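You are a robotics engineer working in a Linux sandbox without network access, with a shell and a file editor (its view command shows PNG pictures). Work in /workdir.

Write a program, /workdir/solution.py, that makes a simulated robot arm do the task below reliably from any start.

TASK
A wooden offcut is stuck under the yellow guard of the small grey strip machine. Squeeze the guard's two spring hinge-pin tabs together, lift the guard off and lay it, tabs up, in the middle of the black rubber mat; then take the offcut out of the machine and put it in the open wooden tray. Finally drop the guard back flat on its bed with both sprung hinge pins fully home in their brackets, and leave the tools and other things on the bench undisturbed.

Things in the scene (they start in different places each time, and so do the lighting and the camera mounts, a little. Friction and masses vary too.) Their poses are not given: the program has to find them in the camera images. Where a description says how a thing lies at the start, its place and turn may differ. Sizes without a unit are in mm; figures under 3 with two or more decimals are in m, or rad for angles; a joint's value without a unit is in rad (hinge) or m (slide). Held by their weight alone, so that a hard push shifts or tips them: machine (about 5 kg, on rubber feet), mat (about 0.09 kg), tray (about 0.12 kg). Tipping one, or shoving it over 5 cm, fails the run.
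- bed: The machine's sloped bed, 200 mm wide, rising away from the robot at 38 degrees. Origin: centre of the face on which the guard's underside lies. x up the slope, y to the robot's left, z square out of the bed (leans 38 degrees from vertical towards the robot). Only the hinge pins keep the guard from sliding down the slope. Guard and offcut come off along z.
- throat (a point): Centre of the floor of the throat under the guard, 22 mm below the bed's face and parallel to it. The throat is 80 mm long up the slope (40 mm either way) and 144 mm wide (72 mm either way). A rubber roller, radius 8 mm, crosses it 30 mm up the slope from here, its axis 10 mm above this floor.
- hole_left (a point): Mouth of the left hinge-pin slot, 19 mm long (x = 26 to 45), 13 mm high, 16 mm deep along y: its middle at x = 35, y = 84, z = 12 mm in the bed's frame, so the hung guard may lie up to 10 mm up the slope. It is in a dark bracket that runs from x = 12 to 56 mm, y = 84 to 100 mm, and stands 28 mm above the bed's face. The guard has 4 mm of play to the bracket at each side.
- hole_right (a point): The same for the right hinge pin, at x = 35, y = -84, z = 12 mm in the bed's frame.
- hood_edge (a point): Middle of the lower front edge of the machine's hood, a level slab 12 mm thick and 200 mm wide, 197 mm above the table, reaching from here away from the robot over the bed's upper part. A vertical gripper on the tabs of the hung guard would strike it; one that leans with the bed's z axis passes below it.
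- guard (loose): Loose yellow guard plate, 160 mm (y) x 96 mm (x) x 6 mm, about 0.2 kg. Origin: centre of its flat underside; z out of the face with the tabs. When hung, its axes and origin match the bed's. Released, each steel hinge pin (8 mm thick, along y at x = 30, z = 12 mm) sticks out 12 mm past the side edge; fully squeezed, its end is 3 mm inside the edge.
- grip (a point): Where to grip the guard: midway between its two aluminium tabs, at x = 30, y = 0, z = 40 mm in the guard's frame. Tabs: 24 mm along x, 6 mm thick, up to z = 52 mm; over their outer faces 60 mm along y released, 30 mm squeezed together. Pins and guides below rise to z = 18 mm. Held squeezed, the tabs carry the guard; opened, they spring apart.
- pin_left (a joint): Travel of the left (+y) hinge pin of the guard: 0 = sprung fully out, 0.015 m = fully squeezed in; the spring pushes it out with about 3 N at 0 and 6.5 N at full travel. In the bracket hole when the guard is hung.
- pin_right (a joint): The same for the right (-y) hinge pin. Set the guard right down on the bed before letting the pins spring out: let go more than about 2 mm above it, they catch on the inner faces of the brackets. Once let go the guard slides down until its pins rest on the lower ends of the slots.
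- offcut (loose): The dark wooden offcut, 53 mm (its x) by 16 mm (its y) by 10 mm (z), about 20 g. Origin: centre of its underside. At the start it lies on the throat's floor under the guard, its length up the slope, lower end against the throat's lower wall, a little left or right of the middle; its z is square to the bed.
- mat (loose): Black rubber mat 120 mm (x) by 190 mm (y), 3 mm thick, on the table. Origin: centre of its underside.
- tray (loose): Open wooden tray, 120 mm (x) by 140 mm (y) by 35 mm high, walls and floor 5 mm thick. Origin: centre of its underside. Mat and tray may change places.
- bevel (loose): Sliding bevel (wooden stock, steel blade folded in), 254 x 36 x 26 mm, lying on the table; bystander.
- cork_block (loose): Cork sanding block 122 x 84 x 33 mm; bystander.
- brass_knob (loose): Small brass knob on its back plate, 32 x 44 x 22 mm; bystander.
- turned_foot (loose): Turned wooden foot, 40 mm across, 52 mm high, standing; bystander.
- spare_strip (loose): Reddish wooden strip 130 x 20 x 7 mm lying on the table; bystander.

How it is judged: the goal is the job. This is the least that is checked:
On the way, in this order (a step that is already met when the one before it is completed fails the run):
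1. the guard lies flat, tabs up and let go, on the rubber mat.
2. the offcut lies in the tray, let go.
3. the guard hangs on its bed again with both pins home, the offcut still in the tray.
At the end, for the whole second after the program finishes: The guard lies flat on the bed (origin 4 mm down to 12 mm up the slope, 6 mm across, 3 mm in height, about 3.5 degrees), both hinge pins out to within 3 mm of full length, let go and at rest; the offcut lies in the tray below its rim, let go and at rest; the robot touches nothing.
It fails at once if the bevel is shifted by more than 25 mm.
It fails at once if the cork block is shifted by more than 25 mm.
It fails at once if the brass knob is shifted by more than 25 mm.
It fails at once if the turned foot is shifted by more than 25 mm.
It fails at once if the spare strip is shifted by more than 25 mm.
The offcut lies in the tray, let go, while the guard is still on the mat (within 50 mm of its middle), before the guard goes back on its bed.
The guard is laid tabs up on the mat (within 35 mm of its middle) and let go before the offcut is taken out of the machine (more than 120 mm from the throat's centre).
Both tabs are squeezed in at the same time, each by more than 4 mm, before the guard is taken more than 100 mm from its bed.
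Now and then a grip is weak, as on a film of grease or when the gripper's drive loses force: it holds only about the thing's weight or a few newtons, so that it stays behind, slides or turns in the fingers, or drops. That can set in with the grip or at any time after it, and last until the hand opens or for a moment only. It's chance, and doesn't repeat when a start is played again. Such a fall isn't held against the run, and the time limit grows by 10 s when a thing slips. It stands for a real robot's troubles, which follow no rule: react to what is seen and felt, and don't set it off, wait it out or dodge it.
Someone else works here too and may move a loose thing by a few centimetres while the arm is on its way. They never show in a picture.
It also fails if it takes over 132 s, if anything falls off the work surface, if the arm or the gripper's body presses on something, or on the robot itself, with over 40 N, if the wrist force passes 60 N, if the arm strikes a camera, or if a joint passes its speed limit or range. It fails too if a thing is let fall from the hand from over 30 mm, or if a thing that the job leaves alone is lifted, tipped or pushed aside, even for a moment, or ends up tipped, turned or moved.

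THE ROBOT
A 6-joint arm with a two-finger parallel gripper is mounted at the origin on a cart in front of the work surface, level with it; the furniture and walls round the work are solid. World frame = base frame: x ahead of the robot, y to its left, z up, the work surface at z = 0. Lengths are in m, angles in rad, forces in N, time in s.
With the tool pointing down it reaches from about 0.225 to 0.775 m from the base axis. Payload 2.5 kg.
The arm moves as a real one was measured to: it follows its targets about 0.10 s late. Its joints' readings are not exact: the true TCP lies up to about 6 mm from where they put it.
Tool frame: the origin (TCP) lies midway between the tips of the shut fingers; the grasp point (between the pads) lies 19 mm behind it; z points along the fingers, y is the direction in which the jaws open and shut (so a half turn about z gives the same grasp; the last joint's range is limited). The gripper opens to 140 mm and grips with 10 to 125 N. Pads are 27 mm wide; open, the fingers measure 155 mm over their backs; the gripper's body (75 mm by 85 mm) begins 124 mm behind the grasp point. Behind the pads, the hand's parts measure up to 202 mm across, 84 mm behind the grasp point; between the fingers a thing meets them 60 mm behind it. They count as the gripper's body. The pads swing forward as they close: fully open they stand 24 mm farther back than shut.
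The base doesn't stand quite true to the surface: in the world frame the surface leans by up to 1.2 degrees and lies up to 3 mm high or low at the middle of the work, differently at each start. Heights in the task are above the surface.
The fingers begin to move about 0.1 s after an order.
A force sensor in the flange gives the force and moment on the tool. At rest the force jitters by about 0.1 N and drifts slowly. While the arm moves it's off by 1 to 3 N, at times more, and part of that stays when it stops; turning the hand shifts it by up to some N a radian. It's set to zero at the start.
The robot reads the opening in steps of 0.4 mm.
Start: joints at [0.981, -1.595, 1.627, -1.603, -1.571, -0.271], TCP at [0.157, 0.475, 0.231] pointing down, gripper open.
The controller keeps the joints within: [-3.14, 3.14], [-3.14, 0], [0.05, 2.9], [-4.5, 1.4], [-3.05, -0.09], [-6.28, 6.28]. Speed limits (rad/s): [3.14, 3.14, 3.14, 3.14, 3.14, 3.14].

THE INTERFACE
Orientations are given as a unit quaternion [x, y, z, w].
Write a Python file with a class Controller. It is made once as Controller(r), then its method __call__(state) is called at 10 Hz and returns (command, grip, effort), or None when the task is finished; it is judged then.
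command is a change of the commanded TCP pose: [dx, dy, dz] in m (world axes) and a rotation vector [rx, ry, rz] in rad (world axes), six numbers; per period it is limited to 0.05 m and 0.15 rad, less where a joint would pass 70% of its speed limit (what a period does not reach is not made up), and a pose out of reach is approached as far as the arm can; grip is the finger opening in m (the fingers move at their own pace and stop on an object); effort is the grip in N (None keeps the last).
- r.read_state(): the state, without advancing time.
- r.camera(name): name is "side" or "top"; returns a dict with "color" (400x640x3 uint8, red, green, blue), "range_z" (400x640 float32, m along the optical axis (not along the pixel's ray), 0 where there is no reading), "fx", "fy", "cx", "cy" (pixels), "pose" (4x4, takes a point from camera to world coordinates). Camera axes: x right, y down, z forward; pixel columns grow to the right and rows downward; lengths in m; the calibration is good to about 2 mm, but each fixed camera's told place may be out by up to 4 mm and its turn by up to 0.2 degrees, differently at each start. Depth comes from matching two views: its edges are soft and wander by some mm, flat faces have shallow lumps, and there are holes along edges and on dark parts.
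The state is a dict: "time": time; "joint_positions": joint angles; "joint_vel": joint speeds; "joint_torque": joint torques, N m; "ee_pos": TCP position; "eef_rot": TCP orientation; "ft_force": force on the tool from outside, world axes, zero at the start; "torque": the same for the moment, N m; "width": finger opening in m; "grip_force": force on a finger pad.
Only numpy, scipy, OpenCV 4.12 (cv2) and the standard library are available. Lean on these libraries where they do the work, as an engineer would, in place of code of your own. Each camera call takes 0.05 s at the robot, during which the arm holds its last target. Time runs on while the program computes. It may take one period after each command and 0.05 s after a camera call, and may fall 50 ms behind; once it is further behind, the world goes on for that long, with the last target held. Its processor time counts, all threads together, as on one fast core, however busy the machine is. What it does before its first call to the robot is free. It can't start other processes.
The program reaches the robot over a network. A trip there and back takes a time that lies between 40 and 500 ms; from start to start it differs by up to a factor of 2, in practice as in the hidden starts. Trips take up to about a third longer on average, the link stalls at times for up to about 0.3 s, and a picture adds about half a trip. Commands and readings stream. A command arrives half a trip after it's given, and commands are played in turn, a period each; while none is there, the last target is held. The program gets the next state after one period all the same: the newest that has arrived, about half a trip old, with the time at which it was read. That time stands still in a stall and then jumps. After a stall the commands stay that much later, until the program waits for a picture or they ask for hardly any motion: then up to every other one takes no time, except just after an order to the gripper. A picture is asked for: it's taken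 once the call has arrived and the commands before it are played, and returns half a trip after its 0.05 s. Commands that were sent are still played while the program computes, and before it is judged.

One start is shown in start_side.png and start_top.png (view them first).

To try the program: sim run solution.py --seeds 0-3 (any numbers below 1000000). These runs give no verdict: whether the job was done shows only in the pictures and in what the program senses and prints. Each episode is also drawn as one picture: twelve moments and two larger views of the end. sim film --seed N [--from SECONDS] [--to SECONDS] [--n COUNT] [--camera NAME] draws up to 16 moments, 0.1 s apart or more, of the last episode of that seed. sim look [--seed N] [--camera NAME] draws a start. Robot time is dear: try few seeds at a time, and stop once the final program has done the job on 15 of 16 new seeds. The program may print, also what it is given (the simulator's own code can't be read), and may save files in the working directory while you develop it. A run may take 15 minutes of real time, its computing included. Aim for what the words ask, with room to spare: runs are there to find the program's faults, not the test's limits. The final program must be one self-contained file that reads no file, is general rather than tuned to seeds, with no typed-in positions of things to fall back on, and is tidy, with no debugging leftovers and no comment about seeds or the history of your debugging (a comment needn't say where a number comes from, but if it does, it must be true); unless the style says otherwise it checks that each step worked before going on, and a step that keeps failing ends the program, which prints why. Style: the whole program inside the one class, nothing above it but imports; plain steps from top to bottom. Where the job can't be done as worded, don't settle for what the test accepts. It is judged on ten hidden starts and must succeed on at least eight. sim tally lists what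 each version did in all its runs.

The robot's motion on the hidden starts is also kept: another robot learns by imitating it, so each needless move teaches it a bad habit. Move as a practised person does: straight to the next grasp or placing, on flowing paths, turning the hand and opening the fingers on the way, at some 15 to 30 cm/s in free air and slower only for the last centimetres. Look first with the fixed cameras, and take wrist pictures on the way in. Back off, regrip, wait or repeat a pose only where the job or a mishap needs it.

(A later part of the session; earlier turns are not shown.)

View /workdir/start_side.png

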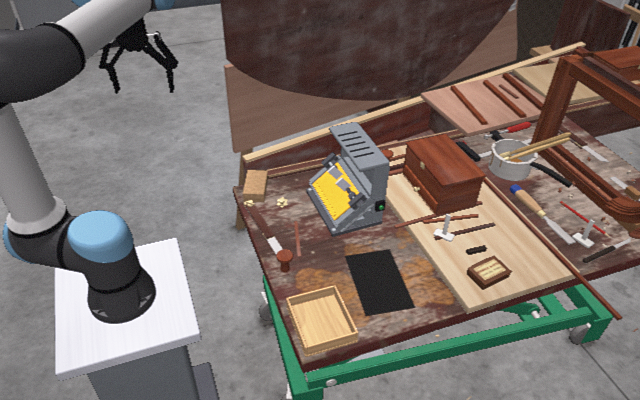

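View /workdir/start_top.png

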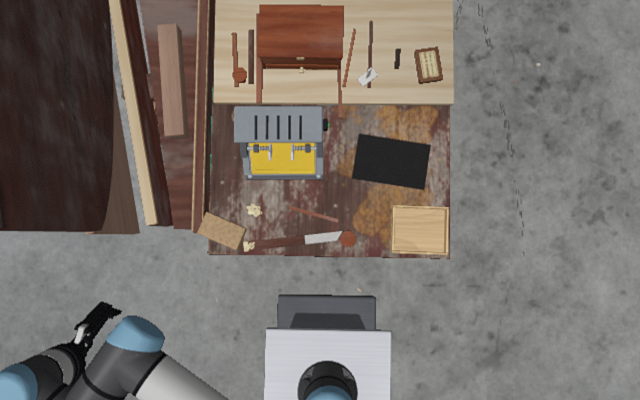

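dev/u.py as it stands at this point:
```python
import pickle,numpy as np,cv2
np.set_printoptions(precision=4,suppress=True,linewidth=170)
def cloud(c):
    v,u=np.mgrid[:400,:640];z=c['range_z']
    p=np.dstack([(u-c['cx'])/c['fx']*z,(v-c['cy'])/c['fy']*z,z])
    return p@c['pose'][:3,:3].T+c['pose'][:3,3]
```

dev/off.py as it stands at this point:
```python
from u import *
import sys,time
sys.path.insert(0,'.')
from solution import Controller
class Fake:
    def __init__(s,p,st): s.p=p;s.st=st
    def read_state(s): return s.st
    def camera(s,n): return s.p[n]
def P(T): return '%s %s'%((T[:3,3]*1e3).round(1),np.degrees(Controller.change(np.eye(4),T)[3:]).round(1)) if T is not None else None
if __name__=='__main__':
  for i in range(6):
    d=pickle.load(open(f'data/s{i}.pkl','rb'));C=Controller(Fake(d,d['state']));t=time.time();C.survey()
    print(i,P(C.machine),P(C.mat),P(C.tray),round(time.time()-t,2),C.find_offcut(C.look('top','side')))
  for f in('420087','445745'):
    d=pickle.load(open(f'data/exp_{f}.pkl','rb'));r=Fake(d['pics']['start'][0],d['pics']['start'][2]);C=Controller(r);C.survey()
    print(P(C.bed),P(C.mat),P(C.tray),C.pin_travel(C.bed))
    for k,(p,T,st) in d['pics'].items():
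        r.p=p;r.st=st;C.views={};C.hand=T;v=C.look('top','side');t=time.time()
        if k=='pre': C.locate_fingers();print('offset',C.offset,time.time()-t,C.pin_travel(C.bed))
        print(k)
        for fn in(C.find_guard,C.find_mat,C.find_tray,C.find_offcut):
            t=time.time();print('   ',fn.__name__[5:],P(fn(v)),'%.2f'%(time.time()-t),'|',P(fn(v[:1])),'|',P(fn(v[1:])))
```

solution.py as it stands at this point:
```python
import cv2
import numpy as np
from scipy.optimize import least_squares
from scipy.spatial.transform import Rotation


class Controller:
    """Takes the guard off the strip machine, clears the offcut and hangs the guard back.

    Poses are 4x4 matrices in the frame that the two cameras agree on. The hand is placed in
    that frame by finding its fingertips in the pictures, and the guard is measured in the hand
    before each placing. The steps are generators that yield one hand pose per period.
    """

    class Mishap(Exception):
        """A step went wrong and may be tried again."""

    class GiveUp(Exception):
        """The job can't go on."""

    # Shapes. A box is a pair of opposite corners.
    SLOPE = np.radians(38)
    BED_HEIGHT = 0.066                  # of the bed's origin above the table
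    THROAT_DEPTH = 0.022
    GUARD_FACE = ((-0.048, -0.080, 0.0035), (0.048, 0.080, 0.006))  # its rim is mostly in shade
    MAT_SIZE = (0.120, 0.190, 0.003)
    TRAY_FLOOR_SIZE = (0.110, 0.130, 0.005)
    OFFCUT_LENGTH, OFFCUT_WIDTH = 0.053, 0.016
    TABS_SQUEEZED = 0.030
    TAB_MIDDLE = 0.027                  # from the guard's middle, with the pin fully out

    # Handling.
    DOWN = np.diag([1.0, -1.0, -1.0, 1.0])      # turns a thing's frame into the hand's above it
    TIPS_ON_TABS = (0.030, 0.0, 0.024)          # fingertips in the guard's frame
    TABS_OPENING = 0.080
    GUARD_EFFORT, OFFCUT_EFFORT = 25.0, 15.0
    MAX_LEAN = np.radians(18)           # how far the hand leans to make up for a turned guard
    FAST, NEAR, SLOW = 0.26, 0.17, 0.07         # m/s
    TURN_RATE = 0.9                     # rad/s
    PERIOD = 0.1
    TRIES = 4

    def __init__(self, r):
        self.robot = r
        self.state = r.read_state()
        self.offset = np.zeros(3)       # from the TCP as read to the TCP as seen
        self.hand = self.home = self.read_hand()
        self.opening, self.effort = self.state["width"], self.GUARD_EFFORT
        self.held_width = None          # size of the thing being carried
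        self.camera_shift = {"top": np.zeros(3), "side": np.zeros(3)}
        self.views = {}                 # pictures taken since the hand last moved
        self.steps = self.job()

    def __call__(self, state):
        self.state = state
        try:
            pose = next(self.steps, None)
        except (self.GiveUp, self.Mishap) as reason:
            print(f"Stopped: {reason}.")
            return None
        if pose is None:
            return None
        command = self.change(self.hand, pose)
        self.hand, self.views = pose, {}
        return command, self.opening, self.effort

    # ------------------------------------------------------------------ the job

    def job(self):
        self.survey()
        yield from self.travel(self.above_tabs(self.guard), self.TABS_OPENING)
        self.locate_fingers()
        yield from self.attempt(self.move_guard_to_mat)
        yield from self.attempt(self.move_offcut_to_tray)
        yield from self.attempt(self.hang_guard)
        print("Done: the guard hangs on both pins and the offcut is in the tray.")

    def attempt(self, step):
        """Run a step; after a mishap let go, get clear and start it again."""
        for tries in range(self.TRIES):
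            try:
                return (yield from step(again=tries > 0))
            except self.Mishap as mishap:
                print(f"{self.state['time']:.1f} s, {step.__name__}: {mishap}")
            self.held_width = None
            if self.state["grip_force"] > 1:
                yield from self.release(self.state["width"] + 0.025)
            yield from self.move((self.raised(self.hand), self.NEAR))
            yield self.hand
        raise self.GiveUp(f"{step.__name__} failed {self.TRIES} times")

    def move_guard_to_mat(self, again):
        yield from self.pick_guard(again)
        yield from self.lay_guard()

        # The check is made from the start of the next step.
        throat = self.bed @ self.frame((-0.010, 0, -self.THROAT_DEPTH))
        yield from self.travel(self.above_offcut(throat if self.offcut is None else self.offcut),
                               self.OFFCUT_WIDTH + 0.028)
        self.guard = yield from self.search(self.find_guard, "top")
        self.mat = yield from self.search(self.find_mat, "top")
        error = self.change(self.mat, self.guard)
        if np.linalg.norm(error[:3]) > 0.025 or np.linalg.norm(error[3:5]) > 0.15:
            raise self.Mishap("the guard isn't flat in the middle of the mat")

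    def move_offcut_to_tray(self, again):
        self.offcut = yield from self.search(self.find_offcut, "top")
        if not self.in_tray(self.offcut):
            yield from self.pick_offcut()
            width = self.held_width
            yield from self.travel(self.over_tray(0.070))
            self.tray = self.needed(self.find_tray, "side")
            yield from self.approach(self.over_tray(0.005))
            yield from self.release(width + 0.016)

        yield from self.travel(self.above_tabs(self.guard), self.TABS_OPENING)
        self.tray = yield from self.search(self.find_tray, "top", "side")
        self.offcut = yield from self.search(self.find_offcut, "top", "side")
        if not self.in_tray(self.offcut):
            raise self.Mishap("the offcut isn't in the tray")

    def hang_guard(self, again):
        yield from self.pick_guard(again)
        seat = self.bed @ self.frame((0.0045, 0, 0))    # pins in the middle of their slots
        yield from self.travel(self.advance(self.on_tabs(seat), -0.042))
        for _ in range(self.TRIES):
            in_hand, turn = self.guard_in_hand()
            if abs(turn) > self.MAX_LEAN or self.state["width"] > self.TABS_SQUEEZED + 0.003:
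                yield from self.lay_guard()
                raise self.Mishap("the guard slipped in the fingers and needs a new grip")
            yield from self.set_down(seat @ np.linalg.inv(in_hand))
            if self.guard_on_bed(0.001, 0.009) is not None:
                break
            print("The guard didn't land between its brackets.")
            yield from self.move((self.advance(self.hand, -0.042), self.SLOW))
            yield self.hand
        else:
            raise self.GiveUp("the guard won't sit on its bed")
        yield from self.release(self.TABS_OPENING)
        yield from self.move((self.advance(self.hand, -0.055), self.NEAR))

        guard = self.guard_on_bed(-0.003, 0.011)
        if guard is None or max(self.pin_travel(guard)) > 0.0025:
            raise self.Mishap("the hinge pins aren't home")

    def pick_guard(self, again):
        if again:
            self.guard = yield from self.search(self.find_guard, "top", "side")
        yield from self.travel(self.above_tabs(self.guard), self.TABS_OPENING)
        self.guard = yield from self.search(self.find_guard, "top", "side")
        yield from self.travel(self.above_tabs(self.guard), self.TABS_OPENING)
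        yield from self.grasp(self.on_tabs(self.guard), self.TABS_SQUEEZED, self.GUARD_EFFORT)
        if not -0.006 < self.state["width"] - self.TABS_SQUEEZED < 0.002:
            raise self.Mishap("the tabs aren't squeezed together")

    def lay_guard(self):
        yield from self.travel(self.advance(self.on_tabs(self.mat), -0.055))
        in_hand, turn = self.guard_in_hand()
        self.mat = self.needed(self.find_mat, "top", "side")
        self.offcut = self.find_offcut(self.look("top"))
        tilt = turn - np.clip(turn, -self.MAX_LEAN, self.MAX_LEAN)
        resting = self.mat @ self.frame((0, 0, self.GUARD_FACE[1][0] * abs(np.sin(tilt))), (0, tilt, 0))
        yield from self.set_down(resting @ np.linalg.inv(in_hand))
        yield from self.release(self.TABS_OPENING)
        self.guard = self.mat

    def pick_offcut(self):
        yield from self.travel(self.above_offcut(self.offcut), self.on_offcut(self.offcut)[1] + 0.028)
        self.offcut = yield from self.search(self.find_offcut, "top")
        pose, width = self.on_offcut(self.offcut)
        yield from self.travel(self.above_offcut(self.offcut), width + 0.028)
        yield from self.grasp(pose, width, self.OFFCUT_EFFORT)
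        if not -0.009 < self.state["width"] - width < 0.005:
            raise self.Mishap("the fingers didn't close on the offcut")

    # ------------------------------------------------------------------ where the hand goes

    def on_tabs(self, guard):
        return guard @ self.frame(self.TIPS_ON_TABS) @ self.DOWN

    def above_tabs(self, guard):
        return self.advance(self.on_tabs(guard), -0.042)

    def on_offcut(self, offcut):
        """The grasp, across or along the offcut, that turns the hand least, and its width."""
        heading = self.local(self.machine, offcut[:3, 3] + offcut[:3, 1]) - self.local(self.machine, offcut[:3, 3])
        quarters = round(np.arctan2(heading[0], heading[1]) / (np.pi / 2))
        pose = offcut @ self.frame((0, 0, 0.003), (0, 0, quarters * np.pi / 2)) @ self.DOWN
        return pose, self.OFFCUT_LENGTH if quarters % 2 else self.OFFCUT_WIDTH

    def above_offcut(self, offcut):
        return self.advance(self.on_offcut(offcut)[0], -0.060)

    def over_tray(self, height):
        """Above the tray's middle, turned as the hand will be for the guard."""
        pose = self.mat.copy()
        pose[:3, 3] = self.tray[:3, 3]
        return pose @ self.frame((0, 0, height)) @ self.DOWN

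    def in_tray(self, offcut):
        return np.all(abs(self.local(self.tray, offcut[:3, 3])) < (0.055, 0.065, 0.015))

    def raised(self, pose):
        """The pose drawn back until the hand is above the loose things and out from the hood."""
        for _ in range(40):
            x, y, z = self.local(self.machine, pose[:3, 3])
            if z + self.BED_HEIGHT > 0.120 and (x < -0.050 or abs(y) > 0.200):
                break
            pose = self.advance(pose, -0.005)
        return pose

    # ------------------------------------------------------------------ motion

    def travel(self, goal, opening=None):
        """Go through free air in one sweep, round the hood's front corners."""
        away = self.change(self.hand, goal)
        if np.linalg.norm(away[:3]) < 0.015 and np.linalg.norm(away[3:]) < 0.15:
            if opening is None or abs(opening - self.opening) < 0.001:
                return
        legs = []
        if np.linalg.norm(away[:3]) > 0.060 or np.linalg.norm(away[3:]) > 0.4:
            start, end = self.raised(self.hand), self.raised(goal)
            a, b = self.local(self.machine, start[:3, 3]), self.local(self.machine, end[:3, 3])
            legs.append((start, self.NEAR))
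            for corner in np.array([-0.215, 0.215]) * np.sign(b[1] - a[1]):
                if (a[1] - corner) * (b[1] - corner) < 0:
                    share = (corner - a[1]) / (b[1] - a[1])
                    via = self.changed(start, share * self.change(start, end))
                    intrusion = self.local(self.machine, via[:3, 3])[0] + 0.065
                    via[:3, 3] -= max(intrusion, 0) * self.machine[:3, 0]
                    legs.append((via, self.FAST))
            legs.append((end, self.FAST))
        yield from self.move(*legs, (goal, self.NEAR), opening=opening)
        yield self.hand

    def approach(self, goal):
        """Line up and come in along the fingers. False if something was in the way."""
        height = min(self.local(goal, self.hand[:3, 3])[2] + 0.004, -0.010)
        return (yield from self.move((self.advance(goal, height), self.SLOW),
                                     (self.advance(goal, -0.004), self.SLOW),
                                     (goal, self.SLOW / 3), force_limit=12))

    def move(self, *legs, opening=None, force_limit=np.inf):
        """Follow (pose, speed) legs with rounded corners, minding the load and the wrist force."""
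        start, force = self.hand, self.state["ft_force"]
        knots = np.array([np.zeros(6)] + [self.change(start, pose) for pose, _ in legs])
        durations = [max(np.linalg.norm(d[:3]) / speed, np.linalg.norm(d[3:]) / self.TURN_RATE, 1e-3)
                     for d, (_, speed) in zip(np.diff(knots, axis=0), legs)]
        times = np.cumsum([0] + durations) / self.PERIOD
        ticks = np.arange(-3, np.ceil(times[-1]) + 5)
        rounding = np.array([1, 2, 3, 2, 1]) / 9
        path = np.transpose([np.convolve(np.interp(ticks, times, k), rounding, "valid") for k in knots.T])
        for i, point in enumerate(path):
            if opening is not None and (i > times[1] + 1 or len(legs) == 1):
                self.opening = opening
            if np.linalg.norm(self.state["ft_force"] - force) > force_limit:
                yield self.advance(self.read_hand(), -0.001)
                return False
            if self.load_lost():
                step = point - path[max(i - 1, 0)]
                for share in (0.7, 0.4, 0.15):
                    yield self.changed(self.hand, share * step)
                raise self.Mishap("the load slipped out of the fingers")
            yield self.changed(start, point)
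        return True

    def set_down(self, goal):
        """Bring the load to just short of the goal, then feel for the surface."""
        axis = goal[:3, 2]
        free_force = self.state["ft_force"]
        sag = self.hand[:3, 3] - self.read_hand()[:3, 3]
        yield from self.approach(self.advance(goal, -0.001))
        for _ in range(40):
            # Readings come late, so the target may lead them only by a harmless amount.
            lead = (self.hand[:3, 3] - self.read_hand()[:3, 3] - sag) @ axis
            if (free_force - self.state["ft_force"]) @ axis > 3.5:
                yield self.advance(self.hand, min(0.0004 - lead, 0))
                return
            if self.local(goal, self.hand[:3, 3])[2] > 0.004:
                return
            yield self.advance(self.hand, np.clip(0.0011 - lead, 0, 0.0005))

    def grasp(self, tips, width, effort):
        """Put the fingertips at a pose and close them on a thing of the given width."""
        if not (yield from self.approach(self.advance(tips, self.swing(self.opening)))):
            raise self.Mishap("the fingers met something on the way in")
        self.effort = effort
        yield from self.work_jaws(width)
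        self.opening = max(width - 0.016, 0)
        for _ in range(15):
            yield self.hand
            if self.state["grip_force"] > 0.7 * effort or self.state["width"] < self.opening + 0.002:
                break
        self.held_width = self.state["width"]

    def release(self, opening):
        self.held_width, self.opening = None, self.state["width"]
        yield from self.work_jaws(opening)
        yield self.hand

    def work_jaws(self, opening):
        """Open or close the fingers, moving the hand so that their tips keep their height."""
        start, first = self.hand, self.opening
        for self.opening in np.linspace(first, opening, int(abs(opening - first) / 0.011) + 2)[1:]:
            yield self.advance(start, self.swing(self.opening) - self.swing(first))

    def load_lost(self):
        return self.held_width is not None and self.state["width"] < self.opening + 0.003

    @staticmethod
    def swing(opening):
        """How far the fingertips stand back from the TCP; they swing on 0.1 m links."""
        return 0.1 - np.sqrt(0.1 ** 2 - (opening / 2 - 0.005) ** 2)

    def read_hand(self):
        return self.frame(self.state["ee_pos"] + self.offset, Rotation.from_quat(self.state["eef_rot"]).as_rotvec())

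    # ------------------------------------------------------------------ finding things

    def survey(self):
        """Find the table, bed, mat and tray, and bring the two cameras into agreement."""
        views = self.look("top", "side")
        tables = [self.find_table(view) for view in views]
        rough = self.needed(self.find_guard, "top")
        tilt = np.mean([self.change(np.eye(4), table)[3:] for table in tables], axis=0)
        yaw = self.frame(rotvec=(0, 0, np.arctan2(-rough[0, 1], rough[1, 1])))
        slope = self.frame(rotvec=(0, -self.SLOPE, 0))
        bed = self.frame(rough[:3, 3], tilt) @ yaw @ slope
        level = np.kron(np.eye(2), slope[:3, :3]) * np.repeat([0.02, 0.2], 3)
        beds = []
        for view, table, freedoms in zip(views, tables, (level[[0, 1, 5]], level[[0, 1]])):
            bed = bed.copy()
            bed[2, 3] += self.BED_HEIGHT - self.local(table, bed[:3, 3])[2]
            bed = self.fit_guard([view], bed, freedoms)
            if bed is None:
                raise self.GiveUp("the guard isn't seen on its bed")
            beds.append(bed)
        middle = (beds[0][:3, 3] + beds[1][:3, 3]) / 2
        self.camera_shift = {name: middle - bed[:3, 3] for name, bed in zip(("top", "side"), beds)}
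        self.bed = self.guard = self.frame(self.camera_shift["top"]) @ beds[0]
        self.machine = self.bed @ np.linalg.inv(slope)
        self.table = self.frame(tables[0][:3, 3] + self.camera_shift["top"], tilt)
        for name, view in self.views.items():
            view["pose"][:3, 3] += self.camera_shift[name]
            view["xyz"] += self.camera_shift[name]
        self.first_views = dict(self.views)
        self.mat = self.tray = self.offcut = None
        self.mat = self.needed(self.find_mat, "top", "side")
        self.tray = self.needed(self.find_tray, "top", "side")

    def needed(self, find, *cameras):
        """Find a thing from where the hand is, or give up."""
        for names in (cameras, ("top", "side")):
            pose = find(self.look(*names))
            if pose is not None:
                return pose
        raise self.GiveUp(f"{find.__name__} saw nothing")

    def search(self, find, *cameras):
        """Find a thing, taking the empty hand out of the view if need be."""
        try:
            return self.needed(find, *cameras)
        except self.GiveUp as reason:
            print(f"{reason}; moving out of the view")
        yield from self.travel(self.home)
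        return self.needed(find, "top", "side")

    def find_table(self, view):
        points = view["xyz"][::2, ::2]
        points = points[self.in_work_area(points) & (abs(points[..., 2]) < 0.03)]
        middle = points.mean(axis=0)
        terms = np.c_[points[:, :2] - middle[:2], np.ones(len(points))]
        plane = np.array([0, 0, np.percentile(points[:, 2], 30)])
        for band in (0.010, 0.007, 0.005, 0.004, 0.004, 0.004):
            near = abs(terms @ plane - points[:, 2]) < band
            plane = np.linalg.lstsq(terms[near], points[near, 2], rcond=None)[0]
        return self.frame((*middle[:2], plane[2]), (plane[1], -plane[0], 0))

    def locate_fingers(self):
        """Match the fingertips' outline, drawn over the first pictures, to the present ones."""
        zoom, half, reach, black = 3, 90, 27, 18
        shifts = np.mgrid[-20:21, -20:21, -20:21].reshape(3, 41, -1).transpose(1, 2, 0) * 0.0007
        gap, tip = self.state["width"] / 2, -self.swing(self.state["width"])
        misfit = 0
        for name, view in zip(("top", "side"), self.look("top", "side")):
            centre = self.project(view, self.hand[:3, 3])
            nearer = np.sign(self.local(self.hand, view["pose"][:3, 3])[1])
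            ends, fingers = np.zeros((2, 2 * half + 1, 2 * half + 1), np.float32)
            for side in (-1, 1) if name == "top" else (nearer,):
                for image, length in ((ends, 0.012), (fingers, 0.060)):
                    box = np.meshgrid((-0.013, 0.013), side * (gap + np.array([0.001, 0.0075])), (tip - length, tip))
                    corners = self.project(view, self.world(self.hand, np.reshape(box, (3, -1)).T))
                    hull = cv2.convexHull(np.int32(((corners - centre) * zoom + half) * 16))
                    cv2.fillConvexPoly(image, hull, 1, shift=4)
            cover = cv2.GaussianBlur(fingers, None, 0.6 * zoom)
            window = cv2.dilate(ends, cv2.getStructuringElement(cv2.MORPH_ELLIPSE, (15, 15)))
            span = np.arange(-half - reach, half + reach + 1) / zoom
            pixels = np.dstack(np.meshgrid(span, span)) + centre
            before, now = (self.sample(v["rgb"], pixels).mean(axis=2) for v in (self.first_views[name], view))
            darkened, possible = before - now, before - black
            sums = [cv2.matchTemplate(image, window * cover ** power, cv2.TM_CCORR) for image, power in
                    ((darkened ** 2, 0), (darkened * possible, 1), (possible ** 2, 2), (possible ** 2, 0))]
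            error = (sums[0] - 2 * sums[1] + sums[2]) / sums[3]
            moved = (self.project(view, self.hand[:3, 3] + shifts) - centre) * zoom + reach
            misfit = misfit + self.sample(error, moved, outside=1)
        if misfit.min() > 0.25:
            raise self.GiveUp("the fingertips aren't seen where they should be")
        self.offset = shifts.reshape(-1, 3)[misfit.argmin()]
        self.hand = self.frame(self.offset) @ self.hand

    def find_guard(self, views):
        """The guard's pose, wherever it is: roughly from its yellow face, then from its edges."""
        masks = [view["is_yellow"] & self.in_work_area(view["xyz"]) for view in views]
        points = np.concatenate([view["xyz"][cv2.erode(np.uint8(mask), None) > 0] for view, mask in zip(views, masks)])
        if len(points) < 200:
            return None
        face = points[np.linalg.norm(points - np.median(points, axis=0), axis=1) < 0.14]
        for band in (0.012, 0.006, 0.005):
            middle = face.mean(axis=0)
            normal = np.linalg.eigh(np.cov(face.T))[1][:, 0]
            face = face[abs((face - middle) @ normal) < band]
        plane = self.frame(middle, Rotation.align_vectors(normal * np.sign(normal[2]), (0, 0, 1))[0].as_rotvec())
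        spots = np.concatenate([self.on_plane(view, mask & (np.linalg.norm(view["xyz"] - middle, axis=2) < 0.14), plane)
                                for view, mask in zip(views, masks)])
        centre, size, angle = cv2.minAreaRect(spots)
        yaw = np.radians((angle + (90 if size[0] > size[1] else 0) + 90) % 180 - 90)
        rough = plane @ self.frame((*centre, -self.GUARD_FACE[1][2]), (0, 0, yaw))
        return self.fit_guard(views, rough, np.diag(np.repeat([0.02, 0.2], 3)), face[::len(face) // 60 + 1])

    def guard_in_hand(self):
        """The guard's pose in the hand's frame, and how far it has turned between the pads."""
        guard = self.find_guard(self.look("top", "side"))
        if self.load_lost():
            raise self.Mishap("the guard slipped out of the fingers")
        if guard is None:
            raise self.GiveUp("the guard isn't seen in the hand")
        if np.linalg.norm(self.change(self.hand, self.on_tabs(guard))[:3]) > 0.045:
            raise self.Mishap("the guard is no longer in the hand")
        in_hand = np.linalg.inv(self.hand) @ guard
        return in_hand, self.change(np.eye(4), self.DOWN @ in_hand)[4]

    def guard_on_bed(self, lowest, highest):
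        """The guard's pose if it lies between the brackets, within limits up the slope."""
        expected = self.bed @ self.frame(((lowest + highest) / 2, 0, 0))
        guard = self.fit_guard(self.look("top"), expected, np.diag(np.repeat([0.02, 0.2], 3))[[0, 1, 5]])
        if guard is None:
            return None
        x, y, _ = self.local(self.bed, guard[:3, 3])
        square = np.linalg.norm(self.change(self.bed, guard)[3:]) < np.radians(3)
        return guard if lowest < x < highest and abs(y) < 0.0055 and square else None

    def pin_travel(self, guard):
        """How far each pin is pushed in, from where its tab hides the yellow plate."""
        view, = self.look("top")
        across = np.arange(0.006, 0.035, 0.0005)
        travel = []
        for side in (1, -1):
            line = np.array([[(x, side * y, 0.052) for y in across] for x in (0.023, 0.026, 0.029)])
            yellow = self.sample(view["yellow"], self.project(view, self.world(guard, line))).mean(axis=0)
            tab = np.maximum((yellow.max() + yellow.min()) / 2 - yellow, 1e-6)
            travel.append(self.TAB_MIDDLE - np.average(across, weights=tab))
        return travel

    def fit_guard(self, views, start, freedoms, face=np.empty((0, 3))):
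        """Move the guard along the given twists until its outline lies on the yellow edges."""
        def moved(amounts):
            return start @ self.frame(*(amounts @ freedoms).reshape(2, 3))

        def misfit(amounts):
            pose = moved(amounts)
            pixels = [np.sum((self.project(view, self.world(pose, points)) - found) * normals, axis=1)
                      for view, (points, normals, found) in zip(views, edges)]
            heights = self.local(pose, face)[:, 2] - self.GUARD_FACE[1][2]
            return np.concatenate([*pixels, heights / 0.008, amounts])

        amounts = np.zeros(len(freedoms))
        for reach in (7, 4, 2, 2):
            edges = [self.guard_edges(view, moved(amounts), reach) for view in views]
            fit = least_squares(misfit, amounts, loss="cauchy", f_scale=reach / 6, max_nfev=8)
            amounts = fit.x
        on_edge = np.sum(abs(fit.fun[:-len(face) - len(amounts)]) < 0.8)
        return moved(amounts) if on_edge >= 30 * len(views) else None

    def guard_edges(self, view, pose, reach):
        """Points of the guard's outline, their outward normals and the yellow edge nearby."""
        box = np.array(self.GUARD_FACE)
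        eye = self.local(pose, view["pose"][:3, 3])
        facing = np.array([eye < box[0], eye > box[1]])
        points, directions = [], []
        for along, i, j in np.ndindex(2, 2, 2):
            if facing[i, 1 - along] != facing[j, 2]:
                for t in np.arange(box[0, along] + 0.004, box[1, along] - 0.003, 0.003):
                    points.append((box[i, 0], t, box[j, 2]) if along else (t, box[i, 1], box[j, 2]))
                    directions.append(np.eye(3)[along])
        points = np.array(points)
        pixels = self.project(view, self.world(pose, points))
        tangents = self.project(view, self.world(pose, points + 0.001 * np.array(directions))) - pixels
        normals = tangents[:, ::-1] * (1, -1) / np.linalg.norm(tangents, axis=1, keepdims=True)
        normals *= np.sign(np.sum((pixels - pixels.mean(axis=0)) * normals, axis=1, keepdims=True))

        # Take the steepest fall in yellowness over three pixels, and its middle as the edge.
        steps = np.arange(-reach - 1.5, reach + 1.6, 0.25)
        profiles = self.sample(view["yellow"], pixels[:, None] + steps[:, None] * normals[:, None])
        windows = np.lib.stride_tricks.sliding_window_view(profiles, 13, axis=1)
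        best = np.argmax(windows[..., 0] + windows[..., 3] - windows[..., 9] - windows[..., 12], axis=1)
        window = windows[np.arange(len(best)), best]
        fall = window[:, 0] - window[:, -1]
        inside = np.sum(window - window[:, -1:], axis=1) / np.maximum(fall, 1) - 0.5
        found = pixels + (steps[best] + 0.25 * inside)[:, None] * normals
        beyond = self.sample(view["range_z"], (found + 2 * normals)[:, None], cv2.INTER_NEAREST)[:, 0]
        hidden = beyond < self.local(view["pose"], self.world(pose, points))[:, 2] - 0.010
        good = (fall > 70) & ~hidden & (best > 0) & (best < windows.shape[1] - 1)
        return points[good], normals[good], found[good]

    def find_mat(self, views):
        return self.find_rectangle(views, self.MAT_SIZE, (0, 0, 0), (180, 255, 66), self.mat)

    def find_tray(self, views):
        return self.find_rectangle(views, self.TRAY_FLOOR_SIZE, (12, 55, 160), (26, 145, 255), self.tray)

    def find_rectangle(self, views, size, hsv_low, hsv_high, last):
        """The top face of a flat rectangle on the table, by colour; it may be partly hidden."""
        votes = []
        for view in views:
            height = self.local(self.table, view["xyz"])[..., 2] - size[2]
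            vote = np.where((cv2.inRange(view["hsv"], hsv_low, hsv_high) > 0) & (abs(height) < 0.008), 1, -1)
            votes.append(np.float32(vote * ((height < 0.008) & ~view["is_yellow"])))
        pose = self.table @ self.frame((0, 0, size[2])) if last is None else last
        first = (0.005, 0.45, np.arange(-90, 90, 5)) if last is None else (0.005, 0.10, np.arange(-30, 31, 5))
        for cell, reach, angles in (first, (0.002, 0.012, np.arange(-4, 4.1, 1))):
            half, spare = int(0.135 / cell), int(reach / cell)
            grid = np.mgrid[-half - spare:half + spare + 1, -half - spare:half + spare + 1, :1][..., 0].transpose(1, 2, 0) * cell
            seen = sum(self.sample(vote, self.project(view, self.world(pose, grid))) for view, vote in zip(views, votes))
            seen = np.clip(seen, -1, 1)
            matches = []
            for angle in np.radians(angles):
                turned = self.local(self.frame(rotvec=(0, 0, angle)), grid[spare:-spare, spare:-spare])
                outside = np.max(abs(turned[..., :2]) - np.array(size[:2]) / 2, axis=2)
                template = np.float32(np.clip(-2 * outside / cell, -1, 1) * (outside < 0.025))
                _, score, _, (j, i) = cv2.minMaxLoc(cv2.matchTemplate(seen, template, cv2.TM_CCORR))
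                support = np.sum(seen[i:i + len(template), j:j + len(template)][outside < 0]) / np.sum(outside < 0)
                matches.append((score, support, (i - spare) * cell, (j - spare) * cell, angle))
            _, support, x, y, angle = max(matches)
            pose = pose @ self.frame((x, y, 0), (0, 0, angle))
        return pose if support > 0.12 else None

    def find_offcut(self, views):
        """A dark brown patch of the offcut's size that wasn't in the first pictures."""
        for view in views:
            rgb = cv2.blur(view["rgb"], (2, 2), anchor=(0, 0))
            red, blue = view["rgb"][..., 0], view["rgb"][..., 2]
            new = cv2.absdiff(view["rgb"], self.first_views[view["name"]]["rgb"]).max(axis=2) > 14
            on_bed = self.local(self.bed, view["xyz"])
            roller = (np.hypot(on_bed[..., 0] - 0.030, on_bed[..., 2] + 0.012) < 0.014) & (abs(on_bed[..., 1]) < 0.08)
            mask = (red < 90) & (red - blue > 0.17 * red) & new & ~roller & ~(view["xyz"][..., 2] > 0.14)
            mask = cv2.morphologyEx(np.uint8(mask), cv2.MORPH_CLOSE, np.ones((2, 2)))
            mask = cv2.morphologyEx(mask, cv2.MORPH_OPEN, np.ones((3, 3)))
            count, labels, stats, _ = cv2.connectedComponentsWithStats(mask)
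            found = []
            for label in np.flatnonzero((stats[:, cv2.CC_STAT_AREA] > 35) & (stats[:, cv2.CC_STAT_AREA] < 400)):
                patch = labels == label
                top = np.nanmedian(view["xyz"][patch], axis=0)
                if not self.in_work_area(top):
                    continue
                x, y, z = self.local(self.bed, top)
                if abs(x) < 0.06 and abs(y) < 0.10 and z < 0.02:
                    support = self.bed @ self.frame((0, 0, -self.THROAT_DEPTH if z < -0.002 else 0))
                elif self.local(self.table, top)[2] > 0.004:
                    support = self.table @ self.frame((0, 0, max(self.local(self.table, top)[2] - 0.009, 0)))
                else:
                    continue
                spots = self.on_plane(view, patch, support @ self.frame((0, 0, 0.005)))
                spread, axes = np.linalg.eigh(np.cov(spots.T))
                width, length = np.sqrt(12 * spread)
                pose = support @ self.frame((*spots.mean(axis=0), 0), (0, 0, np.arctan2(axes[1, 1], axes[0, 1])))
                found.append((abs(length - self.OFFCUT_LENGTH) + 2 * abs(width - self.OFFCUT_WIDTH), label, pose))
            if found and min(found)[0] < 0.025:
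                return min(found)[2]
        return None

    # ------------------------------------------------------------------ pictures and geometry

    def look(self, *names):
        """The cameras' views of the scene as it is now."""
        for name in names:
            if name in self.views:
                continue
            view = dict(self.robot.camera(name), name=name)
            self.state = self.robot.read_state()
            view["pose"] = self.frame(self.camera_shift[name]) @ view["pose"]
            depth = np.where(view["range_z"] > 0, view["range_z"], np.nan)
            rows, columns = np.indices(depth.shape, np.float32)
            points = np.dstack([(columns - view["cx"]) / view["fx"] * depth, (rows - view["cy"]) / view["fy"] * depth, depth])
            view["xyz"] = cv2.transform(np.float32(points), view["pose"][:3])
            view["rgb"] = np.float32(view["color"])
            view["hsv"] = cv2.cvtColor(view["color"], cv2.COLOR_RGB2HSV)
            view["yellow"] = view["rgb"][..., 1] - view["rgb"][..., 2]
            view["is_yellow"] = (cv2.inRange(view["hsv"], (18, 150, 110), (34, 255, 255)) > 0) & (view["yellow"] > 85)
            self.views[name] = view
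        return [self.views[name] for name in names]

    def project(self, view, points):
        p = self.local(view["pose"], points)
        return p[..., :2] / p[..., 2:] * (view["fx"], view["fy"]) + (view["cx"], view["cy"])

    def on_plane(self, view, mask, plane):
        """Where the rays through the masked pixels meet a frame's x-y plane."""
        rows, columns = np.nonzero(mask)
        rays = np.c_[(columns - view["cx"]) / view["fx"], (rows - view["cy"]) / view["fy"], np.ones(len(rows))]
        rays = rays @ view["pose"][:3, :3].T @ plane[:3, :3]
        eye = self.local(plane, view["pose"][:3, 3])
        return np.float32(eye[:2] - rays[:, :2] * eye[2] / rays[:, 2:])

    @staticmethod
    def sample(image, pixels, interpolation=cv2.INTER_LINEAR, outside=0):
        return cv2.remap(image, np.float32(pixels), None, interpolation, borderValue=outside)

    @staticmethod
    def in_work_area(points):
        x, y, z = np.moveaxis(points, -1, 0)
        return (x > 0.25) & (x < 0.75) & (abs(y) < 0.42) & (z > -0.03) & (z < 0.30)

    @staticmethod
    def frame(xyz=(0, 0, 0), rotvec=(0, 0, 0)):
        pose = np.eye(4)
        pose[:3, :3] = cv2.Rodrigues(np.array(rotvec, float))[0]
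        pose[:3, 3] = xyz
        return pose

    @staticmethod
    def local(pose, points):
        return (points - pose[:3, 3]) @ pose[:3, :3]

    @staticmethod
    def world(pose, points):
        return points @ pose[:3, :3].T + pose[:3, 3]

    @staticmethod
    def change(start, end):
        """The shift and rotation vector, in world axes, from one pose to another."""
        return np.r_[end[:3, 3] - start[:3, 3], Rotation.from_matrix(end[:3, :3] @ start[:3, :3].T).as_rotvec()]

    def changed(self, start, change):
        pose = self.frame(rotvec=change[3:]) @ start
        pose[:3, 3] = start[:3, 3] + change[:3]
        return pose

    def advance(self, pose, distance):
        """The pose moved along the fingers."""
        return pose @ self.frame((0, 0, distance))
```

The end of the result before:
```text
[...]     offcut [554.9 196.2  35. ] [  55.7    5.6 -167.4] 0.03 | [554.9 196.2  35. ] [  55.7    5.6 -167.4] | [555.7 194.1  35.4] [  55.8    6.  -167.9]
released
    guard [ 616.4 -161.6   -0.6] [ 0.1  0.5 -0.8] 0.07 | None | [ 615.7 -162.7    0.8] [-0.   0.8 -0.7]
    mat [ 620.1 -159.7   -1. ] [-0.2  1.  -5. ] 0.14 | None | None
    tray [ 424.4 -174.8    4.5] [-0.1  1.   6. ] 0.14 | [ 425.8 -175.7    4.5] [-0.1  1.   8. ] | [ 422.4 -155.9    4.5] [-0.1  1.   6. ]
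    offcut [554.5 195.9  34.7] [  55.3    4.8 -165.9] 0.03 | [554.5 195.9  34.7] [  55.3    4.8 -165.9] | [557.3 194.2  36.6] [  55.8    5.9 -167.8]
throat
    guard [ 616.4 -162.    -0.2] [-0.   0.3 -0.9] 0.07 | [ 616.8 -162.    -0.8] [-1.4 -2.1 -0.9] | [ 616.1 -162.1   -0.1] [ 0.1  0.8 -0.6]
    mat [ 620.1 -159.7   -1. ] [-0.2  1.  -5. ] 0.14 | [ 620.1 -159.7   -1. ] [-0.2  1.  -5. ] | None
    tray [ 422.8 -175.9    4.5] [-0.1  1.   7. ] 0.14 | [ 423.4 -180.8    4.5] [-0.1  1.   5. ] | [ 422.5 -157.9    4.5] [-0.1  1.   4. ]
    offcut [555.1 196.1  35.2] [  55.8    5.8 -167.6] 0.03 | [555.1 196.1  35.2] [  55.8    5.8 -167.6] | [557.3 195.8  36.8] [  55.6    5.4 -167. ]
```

```bash
cd /workdir; cat > dev/ed.py <<'E'
def edit(*pairs):
    s=open('/workdir/solution.py').read()
    for a,b in zip(pairs[::2],pairs[1::2]):
        assert s.count(a)==1,(s.count(a),a)
        s=s.replace(a,b)
    open('/workdir/solution.py','w').write(s)
E
cat > dev/e1.py <<'E'
from ed import edit
edit(
'''    TRAY_FLOOR_SIZE = (0.110, 0.130, 0.005)
''','''    TRAY_SIZE, TRAY_FLOOR = (0.120, 0.140, 0.035), 0.005
''',
'''        self.robot = r
''','''        cv2.setNumThreads(1)
        self.robot = r
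''',
'''        self.steps = self.job()
''','''        self.mat = self.tray = None
        self.steps = self.job()
''',
'''        self.mat = self.tray = self.offcut = None
''','',
'''        yield from self.travel(self.above_offcut(throat if self.offcut is None else self.offcut),
                               self.OFFCUT_WIDTH + 0.028)
''','''        yield from self.travel(self.above_offcut(throat), self.OFFCUT_WIDTH + self.SPARE_OPENING)
''',
'''    TABS_OPENING = 0.080
''','''    TABS_OPENING = 0.080
    SPARE_OPENING = 0.028               # beyond the offcut's size
''',
'''            width = self.held_width
            yield from self.travel(self.over_tray(0.070))
            self.tray = self.needed(self.find_tray, "side")
            yield from self.approach(self.over_tray(0.005))
            yield from self.release(width + 0.016)
''','''            yield from self.travel(self.over_tray(0.065))
            self.tray = self.needed(self.find_tray, "side")
            yield from self.approach(self.over_tray(0.006))
            yield from self.release(self.state["width"] + 0.020)
''',
'''            in_hand, turn = self.guard_in_hand()
            if abs''','''            in_hand, turn = self.guard_in_hand("top", "side")
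            if abs''',
'''set_down(seat @ np.linalg.inv(in_hand))''','''set_down(seat @ np.linalg.inv(in_hand), 0.0011)''',
'''        yield from self.grasp(self.on_tabs(self.guard), self.TABS_SQUEEZED, self.GUARD_EFFORT)
''','''        yield from self.grasp(self.on_tabs(self.guard), self.TABS_OPENING, self.TABS_SQUEEZED, self.GUARD_EFFORT)
''',
'''        in_hand, turn = self.guard_in_hand()
        self.mat = self.needed(self.find_mat, "top", "side")
        self.offcut = self.find_offcut(self.look("top"))
''','''        in_hand, turn = self.guard_in_hand("side")
        self.mat = self.needed(self.find_mat, "side")
''',
'''        resting = self.mat @ self.frame((0, 0, self.GUARD_FACE[1][0] * abs(np.sin(tilt))), (0, tilt, 0))
        yield from self.set_down(resting @ np.linalg.inv(in_hand))
        yield from self.release(self.TABS_OPENING)
        self.guard = self.mat
''','''        height = self.MAT_SIZE[2] + self.GUARD_FACE[1][0] * abs(np.sin(tilt))
        resting = self.mat @ self.frame((0, 0, height), (0, tilt, 0))
        yield from self.set_down(resting @ np.linalg.inv(in_hand), 0.0018)
        yield from self.release(self.TABS_OPENING)
''',
'''self.on_offcut(self.offcut)[1] + 0.028)
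        self.offcut = yield from self.search(self.find_offcut, "top")
        pose, width = self.on_offcut(self.offcut)
        yield from self.travel(self.above_offcut(self.offcut), width + 0.028)
        yield from self.grasp(pose, width, self.OFFCUT_EFFORT)
''','''self.on_offcut(self.offcut)[1] + self.SPARE_OPENING)
        self.offcut = yield from self.search(self.find_offcut, "top")
        pose, width = self.on_offcut(self.offcut)
        yield from self.travel(self.above_offcut(self.offcut), width + self.SPARE_OPENING)
        yield from self.grasp(pose, width + self.SPARE_OPENING, width, self.OFFCUT_EFFORT)
''',
'''self.frame((0, 0, height)) @ self.DOWN''','''self.frame((0, 0, self.TRAY_FLOOR + height)) @ self.DOWN''',
'''(0.055, 0.065, 0.015))''','''(0.055, 0.065, 0.020))''',
'''        if np.linalg.norm(away[:3]) < 0.015 and np.linalg.norm(away[3:]) < 0.15:
            if opening is None or abs(opening - self.opening) < 0.001:
                return
        legs = []
        if np.linalg.norm(away[:3]) > 0.060 or np.linalg.norm(away[3:]) > 0.4:
''','''        distance, angle = np.linalg.norm(away.reshape(2, 3), axis=1)
        if distance < 0.045 and angle < 0.3 and self.local(goal, self.hand[:3, 3])[2] < 0.008:
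            return                      # near enough for the approach to make up the rest
        legs = []
        if distance > 0.070 or angle > 0.3:
''',
'''min(self.local(goal, self.hand[:3, 3])[2] + 0.004, -0.010)''','''-0.038''',
'''        height = -0.038
        return (yield from self.move((self.advance(goal, height), self.SLOW),''','''        return (yield from self.move((self.advance(goal, -0.038), self.SLOW),''',
'''    def set_down(self, goal):
        """Bring the load to just short of the goal, then feel for the surface."""
''','''    def set_down(self, goal, margin):
        """Bring the load to within a margin of the goal, then feel for the surface."""
''',
'''self.advance(goal, -0.001))''','''self.advance(goal, -margin))''',
'''only by a harmless amount.''','''by no more than the margin.''',
'''np.clip(0.0011 - lead, 0, 0.0005))''','''np.clip(margin - lead, 0, margin / 2))''',
'''    def grasp(self, tips, width, effort):
        """Put the fingertips at a pose and close them on a thing of the given width."""
        if not (yield from self.approach(self.advance(tips, self.swing(self.opening)))):
''','''    def grasp(self, tips, opening, width, effort):
        """Put the open fingertips at a pose and close them on a thing of the given width."""
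        self.opening = opening
        if not (yield from self.approach(self.advance(tips, self.swing(opening)))):
''',
'''    def guard_in_hand(self):''','''    def guard_in_hand(self, *cameras):''',
'''        guard = self.find_guard(self.look("top", "side"))
        if self.load_lost():
            raise self.Mishap("the guard slipped out of the fingers")
        if guard is None:
            raise self.GiveUp("the guard isn't seen in the hand")
''','''        self.look(*cameras)
        if self.load_lost():
            raise self.Mishap("the guard slipped out of the fingers")
        guard = self.needed(self.find_guard, *cameras)
''',
'''self.TRAY_FLOOR_SIZE, (12''','''self.TRAY_SIZE, (12''',
'''        """The top face of a flat rectangle on the table, by colour; it may be partly hidden."""
''','''        """The underside of a low box on the table, by colour; it may be partly hidden."""
''',
'''            height = self.local(self.table, view["xyz"])[..., 2] - size[2]
            vote = np.where((cv2.inRange(view["hsv"], hsv_low, hsv_high) > 0) & (abs(height) < 0.008), 1, -1)
            votes.append(np.float32(vote * ((height < 0.008) & ~view["is_yellow"])))
        pose = self.table @ self.frame((0, 0, size[2])) if last is None else last
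''','''            height = cv2.transform(view["xyz"], np.linalg.inv(self.table)[2:3])
            own = (cv2.inRange(view["hsv"], hsv_low, hsv_high) > 0) & (height < size[2] + 0.008)
            own &= self.in_work_area(view["xyz"])
            bare = (height < 0.008) & ~own & ~view["is_yellow"]
            votes.append(np.float32(own) - bare)
        pose = self.table if last is None else last
''',
'''            grid = np.mgrid[-half - spare:half + spare + 1, -half - spare:half + spare + 1, :1][..., 0].transpose(1, 2, 0) * cell
''','''            span = np.arange(-half - spare, half + spare + 1) * cell
            grid = np.dstack(np.meshgrid(span, span, size[2] / 2, indexing="ij"))
''',
'''                turned = self.local(self.frame(rotvec=(0, 0, angle)), grid[spare:-spare, spare:-spare])
                outside = np.max(abs(turned[..., :2]) - np.array(size[:2]) / 2, axis=2)
''','''                turned = (grid[spare:-spare, spare:-spare, 0] + 1j * grid[spare:-spare, spare:-spare, 1]) * np.exp(-1j * angle)
                outside = np.maximum(abs(turned.real) - size[0] / 2, abs(turned.imag) - size[1] / 2)
''',
'''np.sum(seen[i:i + len(template), j:j + len(template)][outside < 0]) / np.sum(outside < 0)''','''np.mean(seen[i:i + len(template), j:j + len(template)][outside < 0] > 0)''',
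'''            rgb = cv2.blur(view["rgb"], (2, 2), anchor=(0, 0))
''','',
'''            on_bed = self.local(self.bed, view["xyz"])
''','''            on_bed = cv2.transform(view["xyz"], np.linalg.inv(self.bed)[:3])
''',
'''count, labels, stats''','''_, labels, stats''',
'''            self.state = self.robot.read_state()
''','''            self.state = self.robot.read_state()
            at_rest = np.max(np.abs(self.state["joint_vel"])) < 0.02
            if at_rest and np.linalg.norm(self.change(self.hand, self.read_hand())[:3]) > 0.006:
                self.hand = self.read_hand()    # the arm couldn't reach all that was asked
''',
)
E
python3 dev/e1.py
cat > dev/tail.py <<'E'

import pickle, sys
Base=Controller
def _P(T):
    if T is None: return None
    return '%s %s'%((T[:3,3]*1e3).round(1),np.degrees(Base.change(np.eye(4),T)[3:]).round(1))
class Controller(Base):
    VERBOSE=True
    def __init__(s,r):
        s.log=[];s.pics=[];s.notes=[]
        class R:
            read_state=staticmethod(r.read_state)
            @staticmethod
            def camera(n):
                c=r.camera(n);s.pics.append((n,r.read_state(),s.hand.copy(),pickle.loads(pickle.dumps(c))));return c
        np.set_printoptions(suppress=True,precision=4)
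        Base.__init__(s,R)
    def note(s,*a): s.notes.append('%.1f '%s.state['time']+' '.join(map(str,a)))
    def __call__(s,st):
        try: out=Base.__call__(s,st)
        except Exception:
            import traceback;print(traceback.format_exc());out=None
        g=s.steps;tag=[]
        while g is not None and getattr(g,'gi_frame',None): tag.append(g.gi_code.co_name);g=g.gi_yieldfrom
        s.log.append(('/'.join(tag[2:]),st,s.hand.copy()-np.pad(s.offset[:,None],((0,1),(3,0))),s.opening))
        if out is None:
            k='%06d'%(s.pics[0][3]['pose'][0,3]*1e6);print('log',k)
            pickle.dump(dict(log=s.log,pics=s.pics,notes=s.notes),open('data/run_%s.pkl'%k,'wb'))
        return out
    def survey(s):
        Base.survey(s);s.note('machine',_P(s.machine),'shift',s.camera_shift['top']*1e3)
    def locate_fingers(s):
        Base.locate_fingers(s);s.note('offset',s.offset*1e3)
    def rel(s,T):
        if T is None or not hasattr(s,'bed'): return _P(T)
        ref,n=(s.bed,'bed') if np.linalg.norm(T[:3,3]-s.bed[:3,3])<.12 else (s.table,'tab')
        if n=='tab' and s.mat is not None and np.linalg.norm(T[:3,3]-s.mat[:3,3])<.08: ref,n=s.mat,'mat'
        if n=='tab' and s.tray is not None and np.linalg.norm(T[:3,3]-s.tray[:3,3])<.08: ref,n=s.tray,'tray'
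        return n+' '+_P(np.linalg.inv(ref)@T)
    def find_guard(s,v): T=Base.find_guard(s,v);s.note('guard',len(v),s.rel(T));return T
    def find_mat(s,v): T=Base.find_mat(s,v);s.note('mat',len(v),s.rel(T));return T
    def find_tray(s,v): T=Base.find_tray(s,v);s.note('tray',len(v),s.rel(T));return T
    def find_offcut(s,v): T=Base.find_offcut(s,v);s.note('offcut',len(v),s.rel(T));return T
    def guard_on_bed(s,*a): T=Base.guard_on_bed(s,*a);s.note('on_bed',s.rel(T));return T
    def pin_travel(s,g): T=Base.pin_travel(s,g);s.note('pins',np.array(T)*1e3);return T
    def guard_in_hand(s,*a): T=Base.guard_in_hand(s,*a);s.note('in_hand',_P(s.DOWN@T[0]),'w',s.state['width']);return T
    def set_down(s,goal,m):
        yield from Base.set_down(s,goal,m);s.note('set_down beyond goal',round(s.local(goal,s.hand[:3,3])[2]*1e3,1))
E
cat > dev/go.sh <<'E'
#!/bin/bash
cd /workdir; cat solution.py dev/tail.py $2 > dev/dbg.py; sim run dev/dbg.py --seeds $1
E
chmod +x dev/go.sh
cat > dev/n.py <<'E'
from u import *
import sys
for k in sys.argv[1:]:
    print('==',k);print('\n'.join(pickle.load(open(f'data/run_{k}.pkl','rb'))['notes']))
E
python3 dev/off.py | grep -E "^[0-9]|mat|tray" | cut -c1-170 | awk 'NR<7||NR%5<2'
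```

```text
0 [558.9 118.   69.5] [  0.5   0.1 -11.3] [ 630.  -176.4    1.2] [ 0.5  0.1 -8. ] [ 442.9 -190.     1.4] [0.5 0.1 1. ] 0.39 None
1 [556.2 187.5  62.6] [-0.1  1.   7.7] [ 620.2 -157.7   -4. ] [-0.2  1.  -5. ] [ 423.1 -179.9   -0.5] [-0.1  1.   7. ] 0.38 None
2 [580.5 168.7  69.9] [ 0.8 -0.1 -9.5] [ 616.5 -161.4    0.1] [ 0.7 -0.2  3. ] [ 412.1 -202.8   -1. ] [ 0.7 -0.2  3. ] 0.58 None
3 [533.5 183.6  64.3] [ 0.  -0.9  1.9] [ 441.3 -188.9   -3.4] [ 0.1 -0.9  0. ] [610.6 -75.7  -0.6] [ 0.  -0.9  3. ] 0.77 None
4 [588.7 170.8  65.3] [-0.4  1.  -4. ] [ 417.  -196.3    4.6] [-0.3  1.   3. ] [ 604.3 -150.1    1. ] [-0.3  1.   7. ] 0.78 None
5 [524.6 123.7  67.1] [ 0.9  0.  -5.1] [ 632.1 -166.9   -3. ] [ 0.9 -0.1  8. ] [ 481.8 -223.9   -3.9] [ 0.9 -0.  -1. ] 0.66 None
    tray [ 442.9 -190.     1.4] [ 0.5  0.1 -0. ] 0.13 | [ 442.9 -192.     1.4] [ 0.5  0.1 -0. ] | [ 446.7 -179.6    1.5] [0.5 0.1 2. ]
    mat [ 629.8 -178.3    1.2] [ 0.5  0.1 -8. ] 0.14 | [ 630.3 -174.4    1.3] [ 0.5  0.1 -8. ] | [ 629.8 -178.3    1.2] [ 0.5  0.1 -8. ]
    mat [ 630.  -176.4    1.2] [ 0.5  0.1 -8. ] 0.12 | [ 630.3 -174.4    1.3] [ 0.5  0.1 -8. ] | [ 629.8 -178.3    1.2] [ 0.5  0.1 -8. ]
    tray [ 442.9 -190.     1.4] [0.5 0.1 2. ] 0.12 | [ 442.9 -192.     1.4] [ 0.5  0.1 -0. ] | [ 446.7 -179.6    1.5] [0.5 0.1 2. ]
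    mat [ 629.8 -178.3    1.2] [ 0.5  0.1 -8. ] 0.12 | None | [ 629.8 -178.3    1.2] [ 0.5  0.1 -8. ]
    tray [ 444.9 -188.9    1.4] [0.5 0.1 2. ] 0.13 | [ 444.8 -184.8    1.5] [0.5 0.1 2. ] | [ 447.8 -179.4    1.5] [0.5 0.1 2. ]
    tray [ 423.1 -179.9   -0.5] [-0.1  1.   6. ] 0.14 | [ 423.3 -181.9   -0.5] [-0.1  1.   6. ] | [ 419.3 -165.2   -0.4] [-0.1  1.   6. ]
    mat [ 620.2 -157.7   -4. ] [-0.2  1.  -5. ] 0.14 | [ 620.  -159.7   -4. ] [-0.2  1.  -5. ] | [ 620.2 -157.7   -4. ] [-0.2  1.  -5. ]
    mat [ 620.2 -157.7   -4. ] [-0.2  1.  -5. ] 0.12 | [ 620.  -159.7   -4. ] [-0.2  1.  -5. ] | [ 620.2 -157.7   -4. ] [-0.2  1.  -5. ]
    tray [ 423.1 -179.9   -0.5] [-0.1  1.   6. ] 0.12 | [ 423.3 -181.9   -0.5] [-0.1  1.   6. ] | [ 416.8 -168.6   -0.4] [-0.1  1.   6. ]
    mat [ 620.  -159.7   -4. ] [-0.2  1.  -5. ] 0.13 | None | [ 620.2 -157.7   -4. ] [-0.2  1.  -5. ]
    tray [ 422.9 -176.9   -0.5] [-0.1  1.   8. ] 0.12 | [ 423.5 -175.1   -0.5] [-0.1  1.   8. ] | [ 418.8 -166.5   -0.4] [-0.1  1.   6. ]
    tray [ 423.1 -179.9   -0.5] [-0.1  1.   7. ] 0.13 | [ 423.3 -181.9   -0.5] [-0.1  1.   6. ] | [ 417.3 -165.5   -0.4] [-0.1  1.   6. ]
```

```bash
cd /workdir; sed -i 's|span, span, size\[2\] / 2, indexing|span, span, size[2], indexing|' solution.py; python3 dev/off.py | grep -E "^[0-9]|tray" | cut -c1-170 | awk 'NR<7||NR%3==0'; dev/go.sh 0-1
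```

```text
0 [558.9 118.   69.5] [  0.5   0.1 -11.3] [ 629.7 -178.3    1.2] [ 0.5  0.1 -8. ] [ 442.7 -190.     1.4] [0.5 0.1 1. ] 0.35 None
1 [556.2 187.5  62.6] [-0.1  1.   7.7] [ 620.  -159.7   -4. ] [-0.2  1.  -5. ] [ 422.9 -177.9   -0.5] [-0.1  1.   7. ] 0.39 None
2 [580.5 168.7  69.9] [ 0.8 -0.1 -9.5] [ 616.5 -161.4    0.1] [ 0.7 -0.2  3. ] [ 411.5 -201.4   -1. ] [ 0.7 -0.2  3. ] 0.43 None
3 [533.5 183.6  64.3] [ 0.  -0.9  1.9] [ 441.3 -188.9   -3.4] [ 0.1 -0.9  0. ] [608.1 -74.9  -0.6] [ 0.  -0.9  3. ] 1.16 None
4 [588.7 170.8  65.3] [-0.4  1.  -4. ] [ 417.  -196.3    4.6] [-0.3  1.   3. ] [ 602.2 -148.3    1. ] [-0.3  1.   7. ] 1.39 None
5 [524.6 123.7  67.1] [ 0.9  0.  -5.1] [ 632.1 -166.9   -3. ] [ 0.9 -0.1  8. ] [ 479.8 -221.9   -3.9] [ 0.9 -0.  -1. ] 1.09 None
    tray [ 442.7 -190.     1.4] [0.5 0.1 0. ] 0.13 | [ 442.7 -187.     1.5] [0.5 0.1 0. ] | [ 442.7 -191.     1.4] [0.5 0.1 0. ]
    tray [ 442.7 -190.     1.4] [0.5 0.1 0. ] 0.12 | [ 443.  -184.     1.5] [0.5 0.1 2. ] | [ 442.7 -191.     1.4] [0.5 0.1 0. ]
    tray [ 422.9 -177.9   -0.5] [-0.1  1.   6. ] 0.13 | [ 423.2 -179.9   -0.5] [-0.1  1.   6. ] | [ 421.9 -178.    -0.4] [-0.1  1.   6. ]
    tray [ 423.2 -179.9   -0.5] [-0.1  1.   6. ] 0.13 | [ 423.2 -179.9   -0.5] [-0.1  1.   6. ] | [ 420.9 -178.1   -0.4] [-0.1  1.   6. ]
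    tray [ 422.9 -177.9   -0.5] [-0.1  1.   6. ] 0.15 | [ 423.8 -175.1   -0.5] [-0.1  1.   8. ] | [ 421.9 -178.    -0.4] [-0.1  1.   7. ]
seed 0: ran (44.24 s, 0.69 s of it while the program computed)
  peaks (forces smoothed over 0.04 s; joint_speed as a share of its limit): {'wrist_N': 27.66, 'joint_speed': 0.35}
  printed:
    20.1 s, move_offcut_to_tray: the load slipped out of the fingers
    Done: the guard hangs on both pins and the offcut is in the tray.
    log 420087
seed 1: stopped at 18.62 s: the force at the wrist passed 60 N (18.62 s, 0.4 s of it while the program computed)
  peaks (forces smoothed over 0.04 s; joint_speed as a share of its limit): {'wrist_N': 62.41, 'joint_speed': 0.32}
  printed:
    18.1 s, move_offcut_to_tray: the fingers didn't close on the offcut
seed 0 drawn, picture: /workdir/pics/film_10_0.png
seed 1 drawn, picture: /workdir/pics/film_10_1.png
2 run
```

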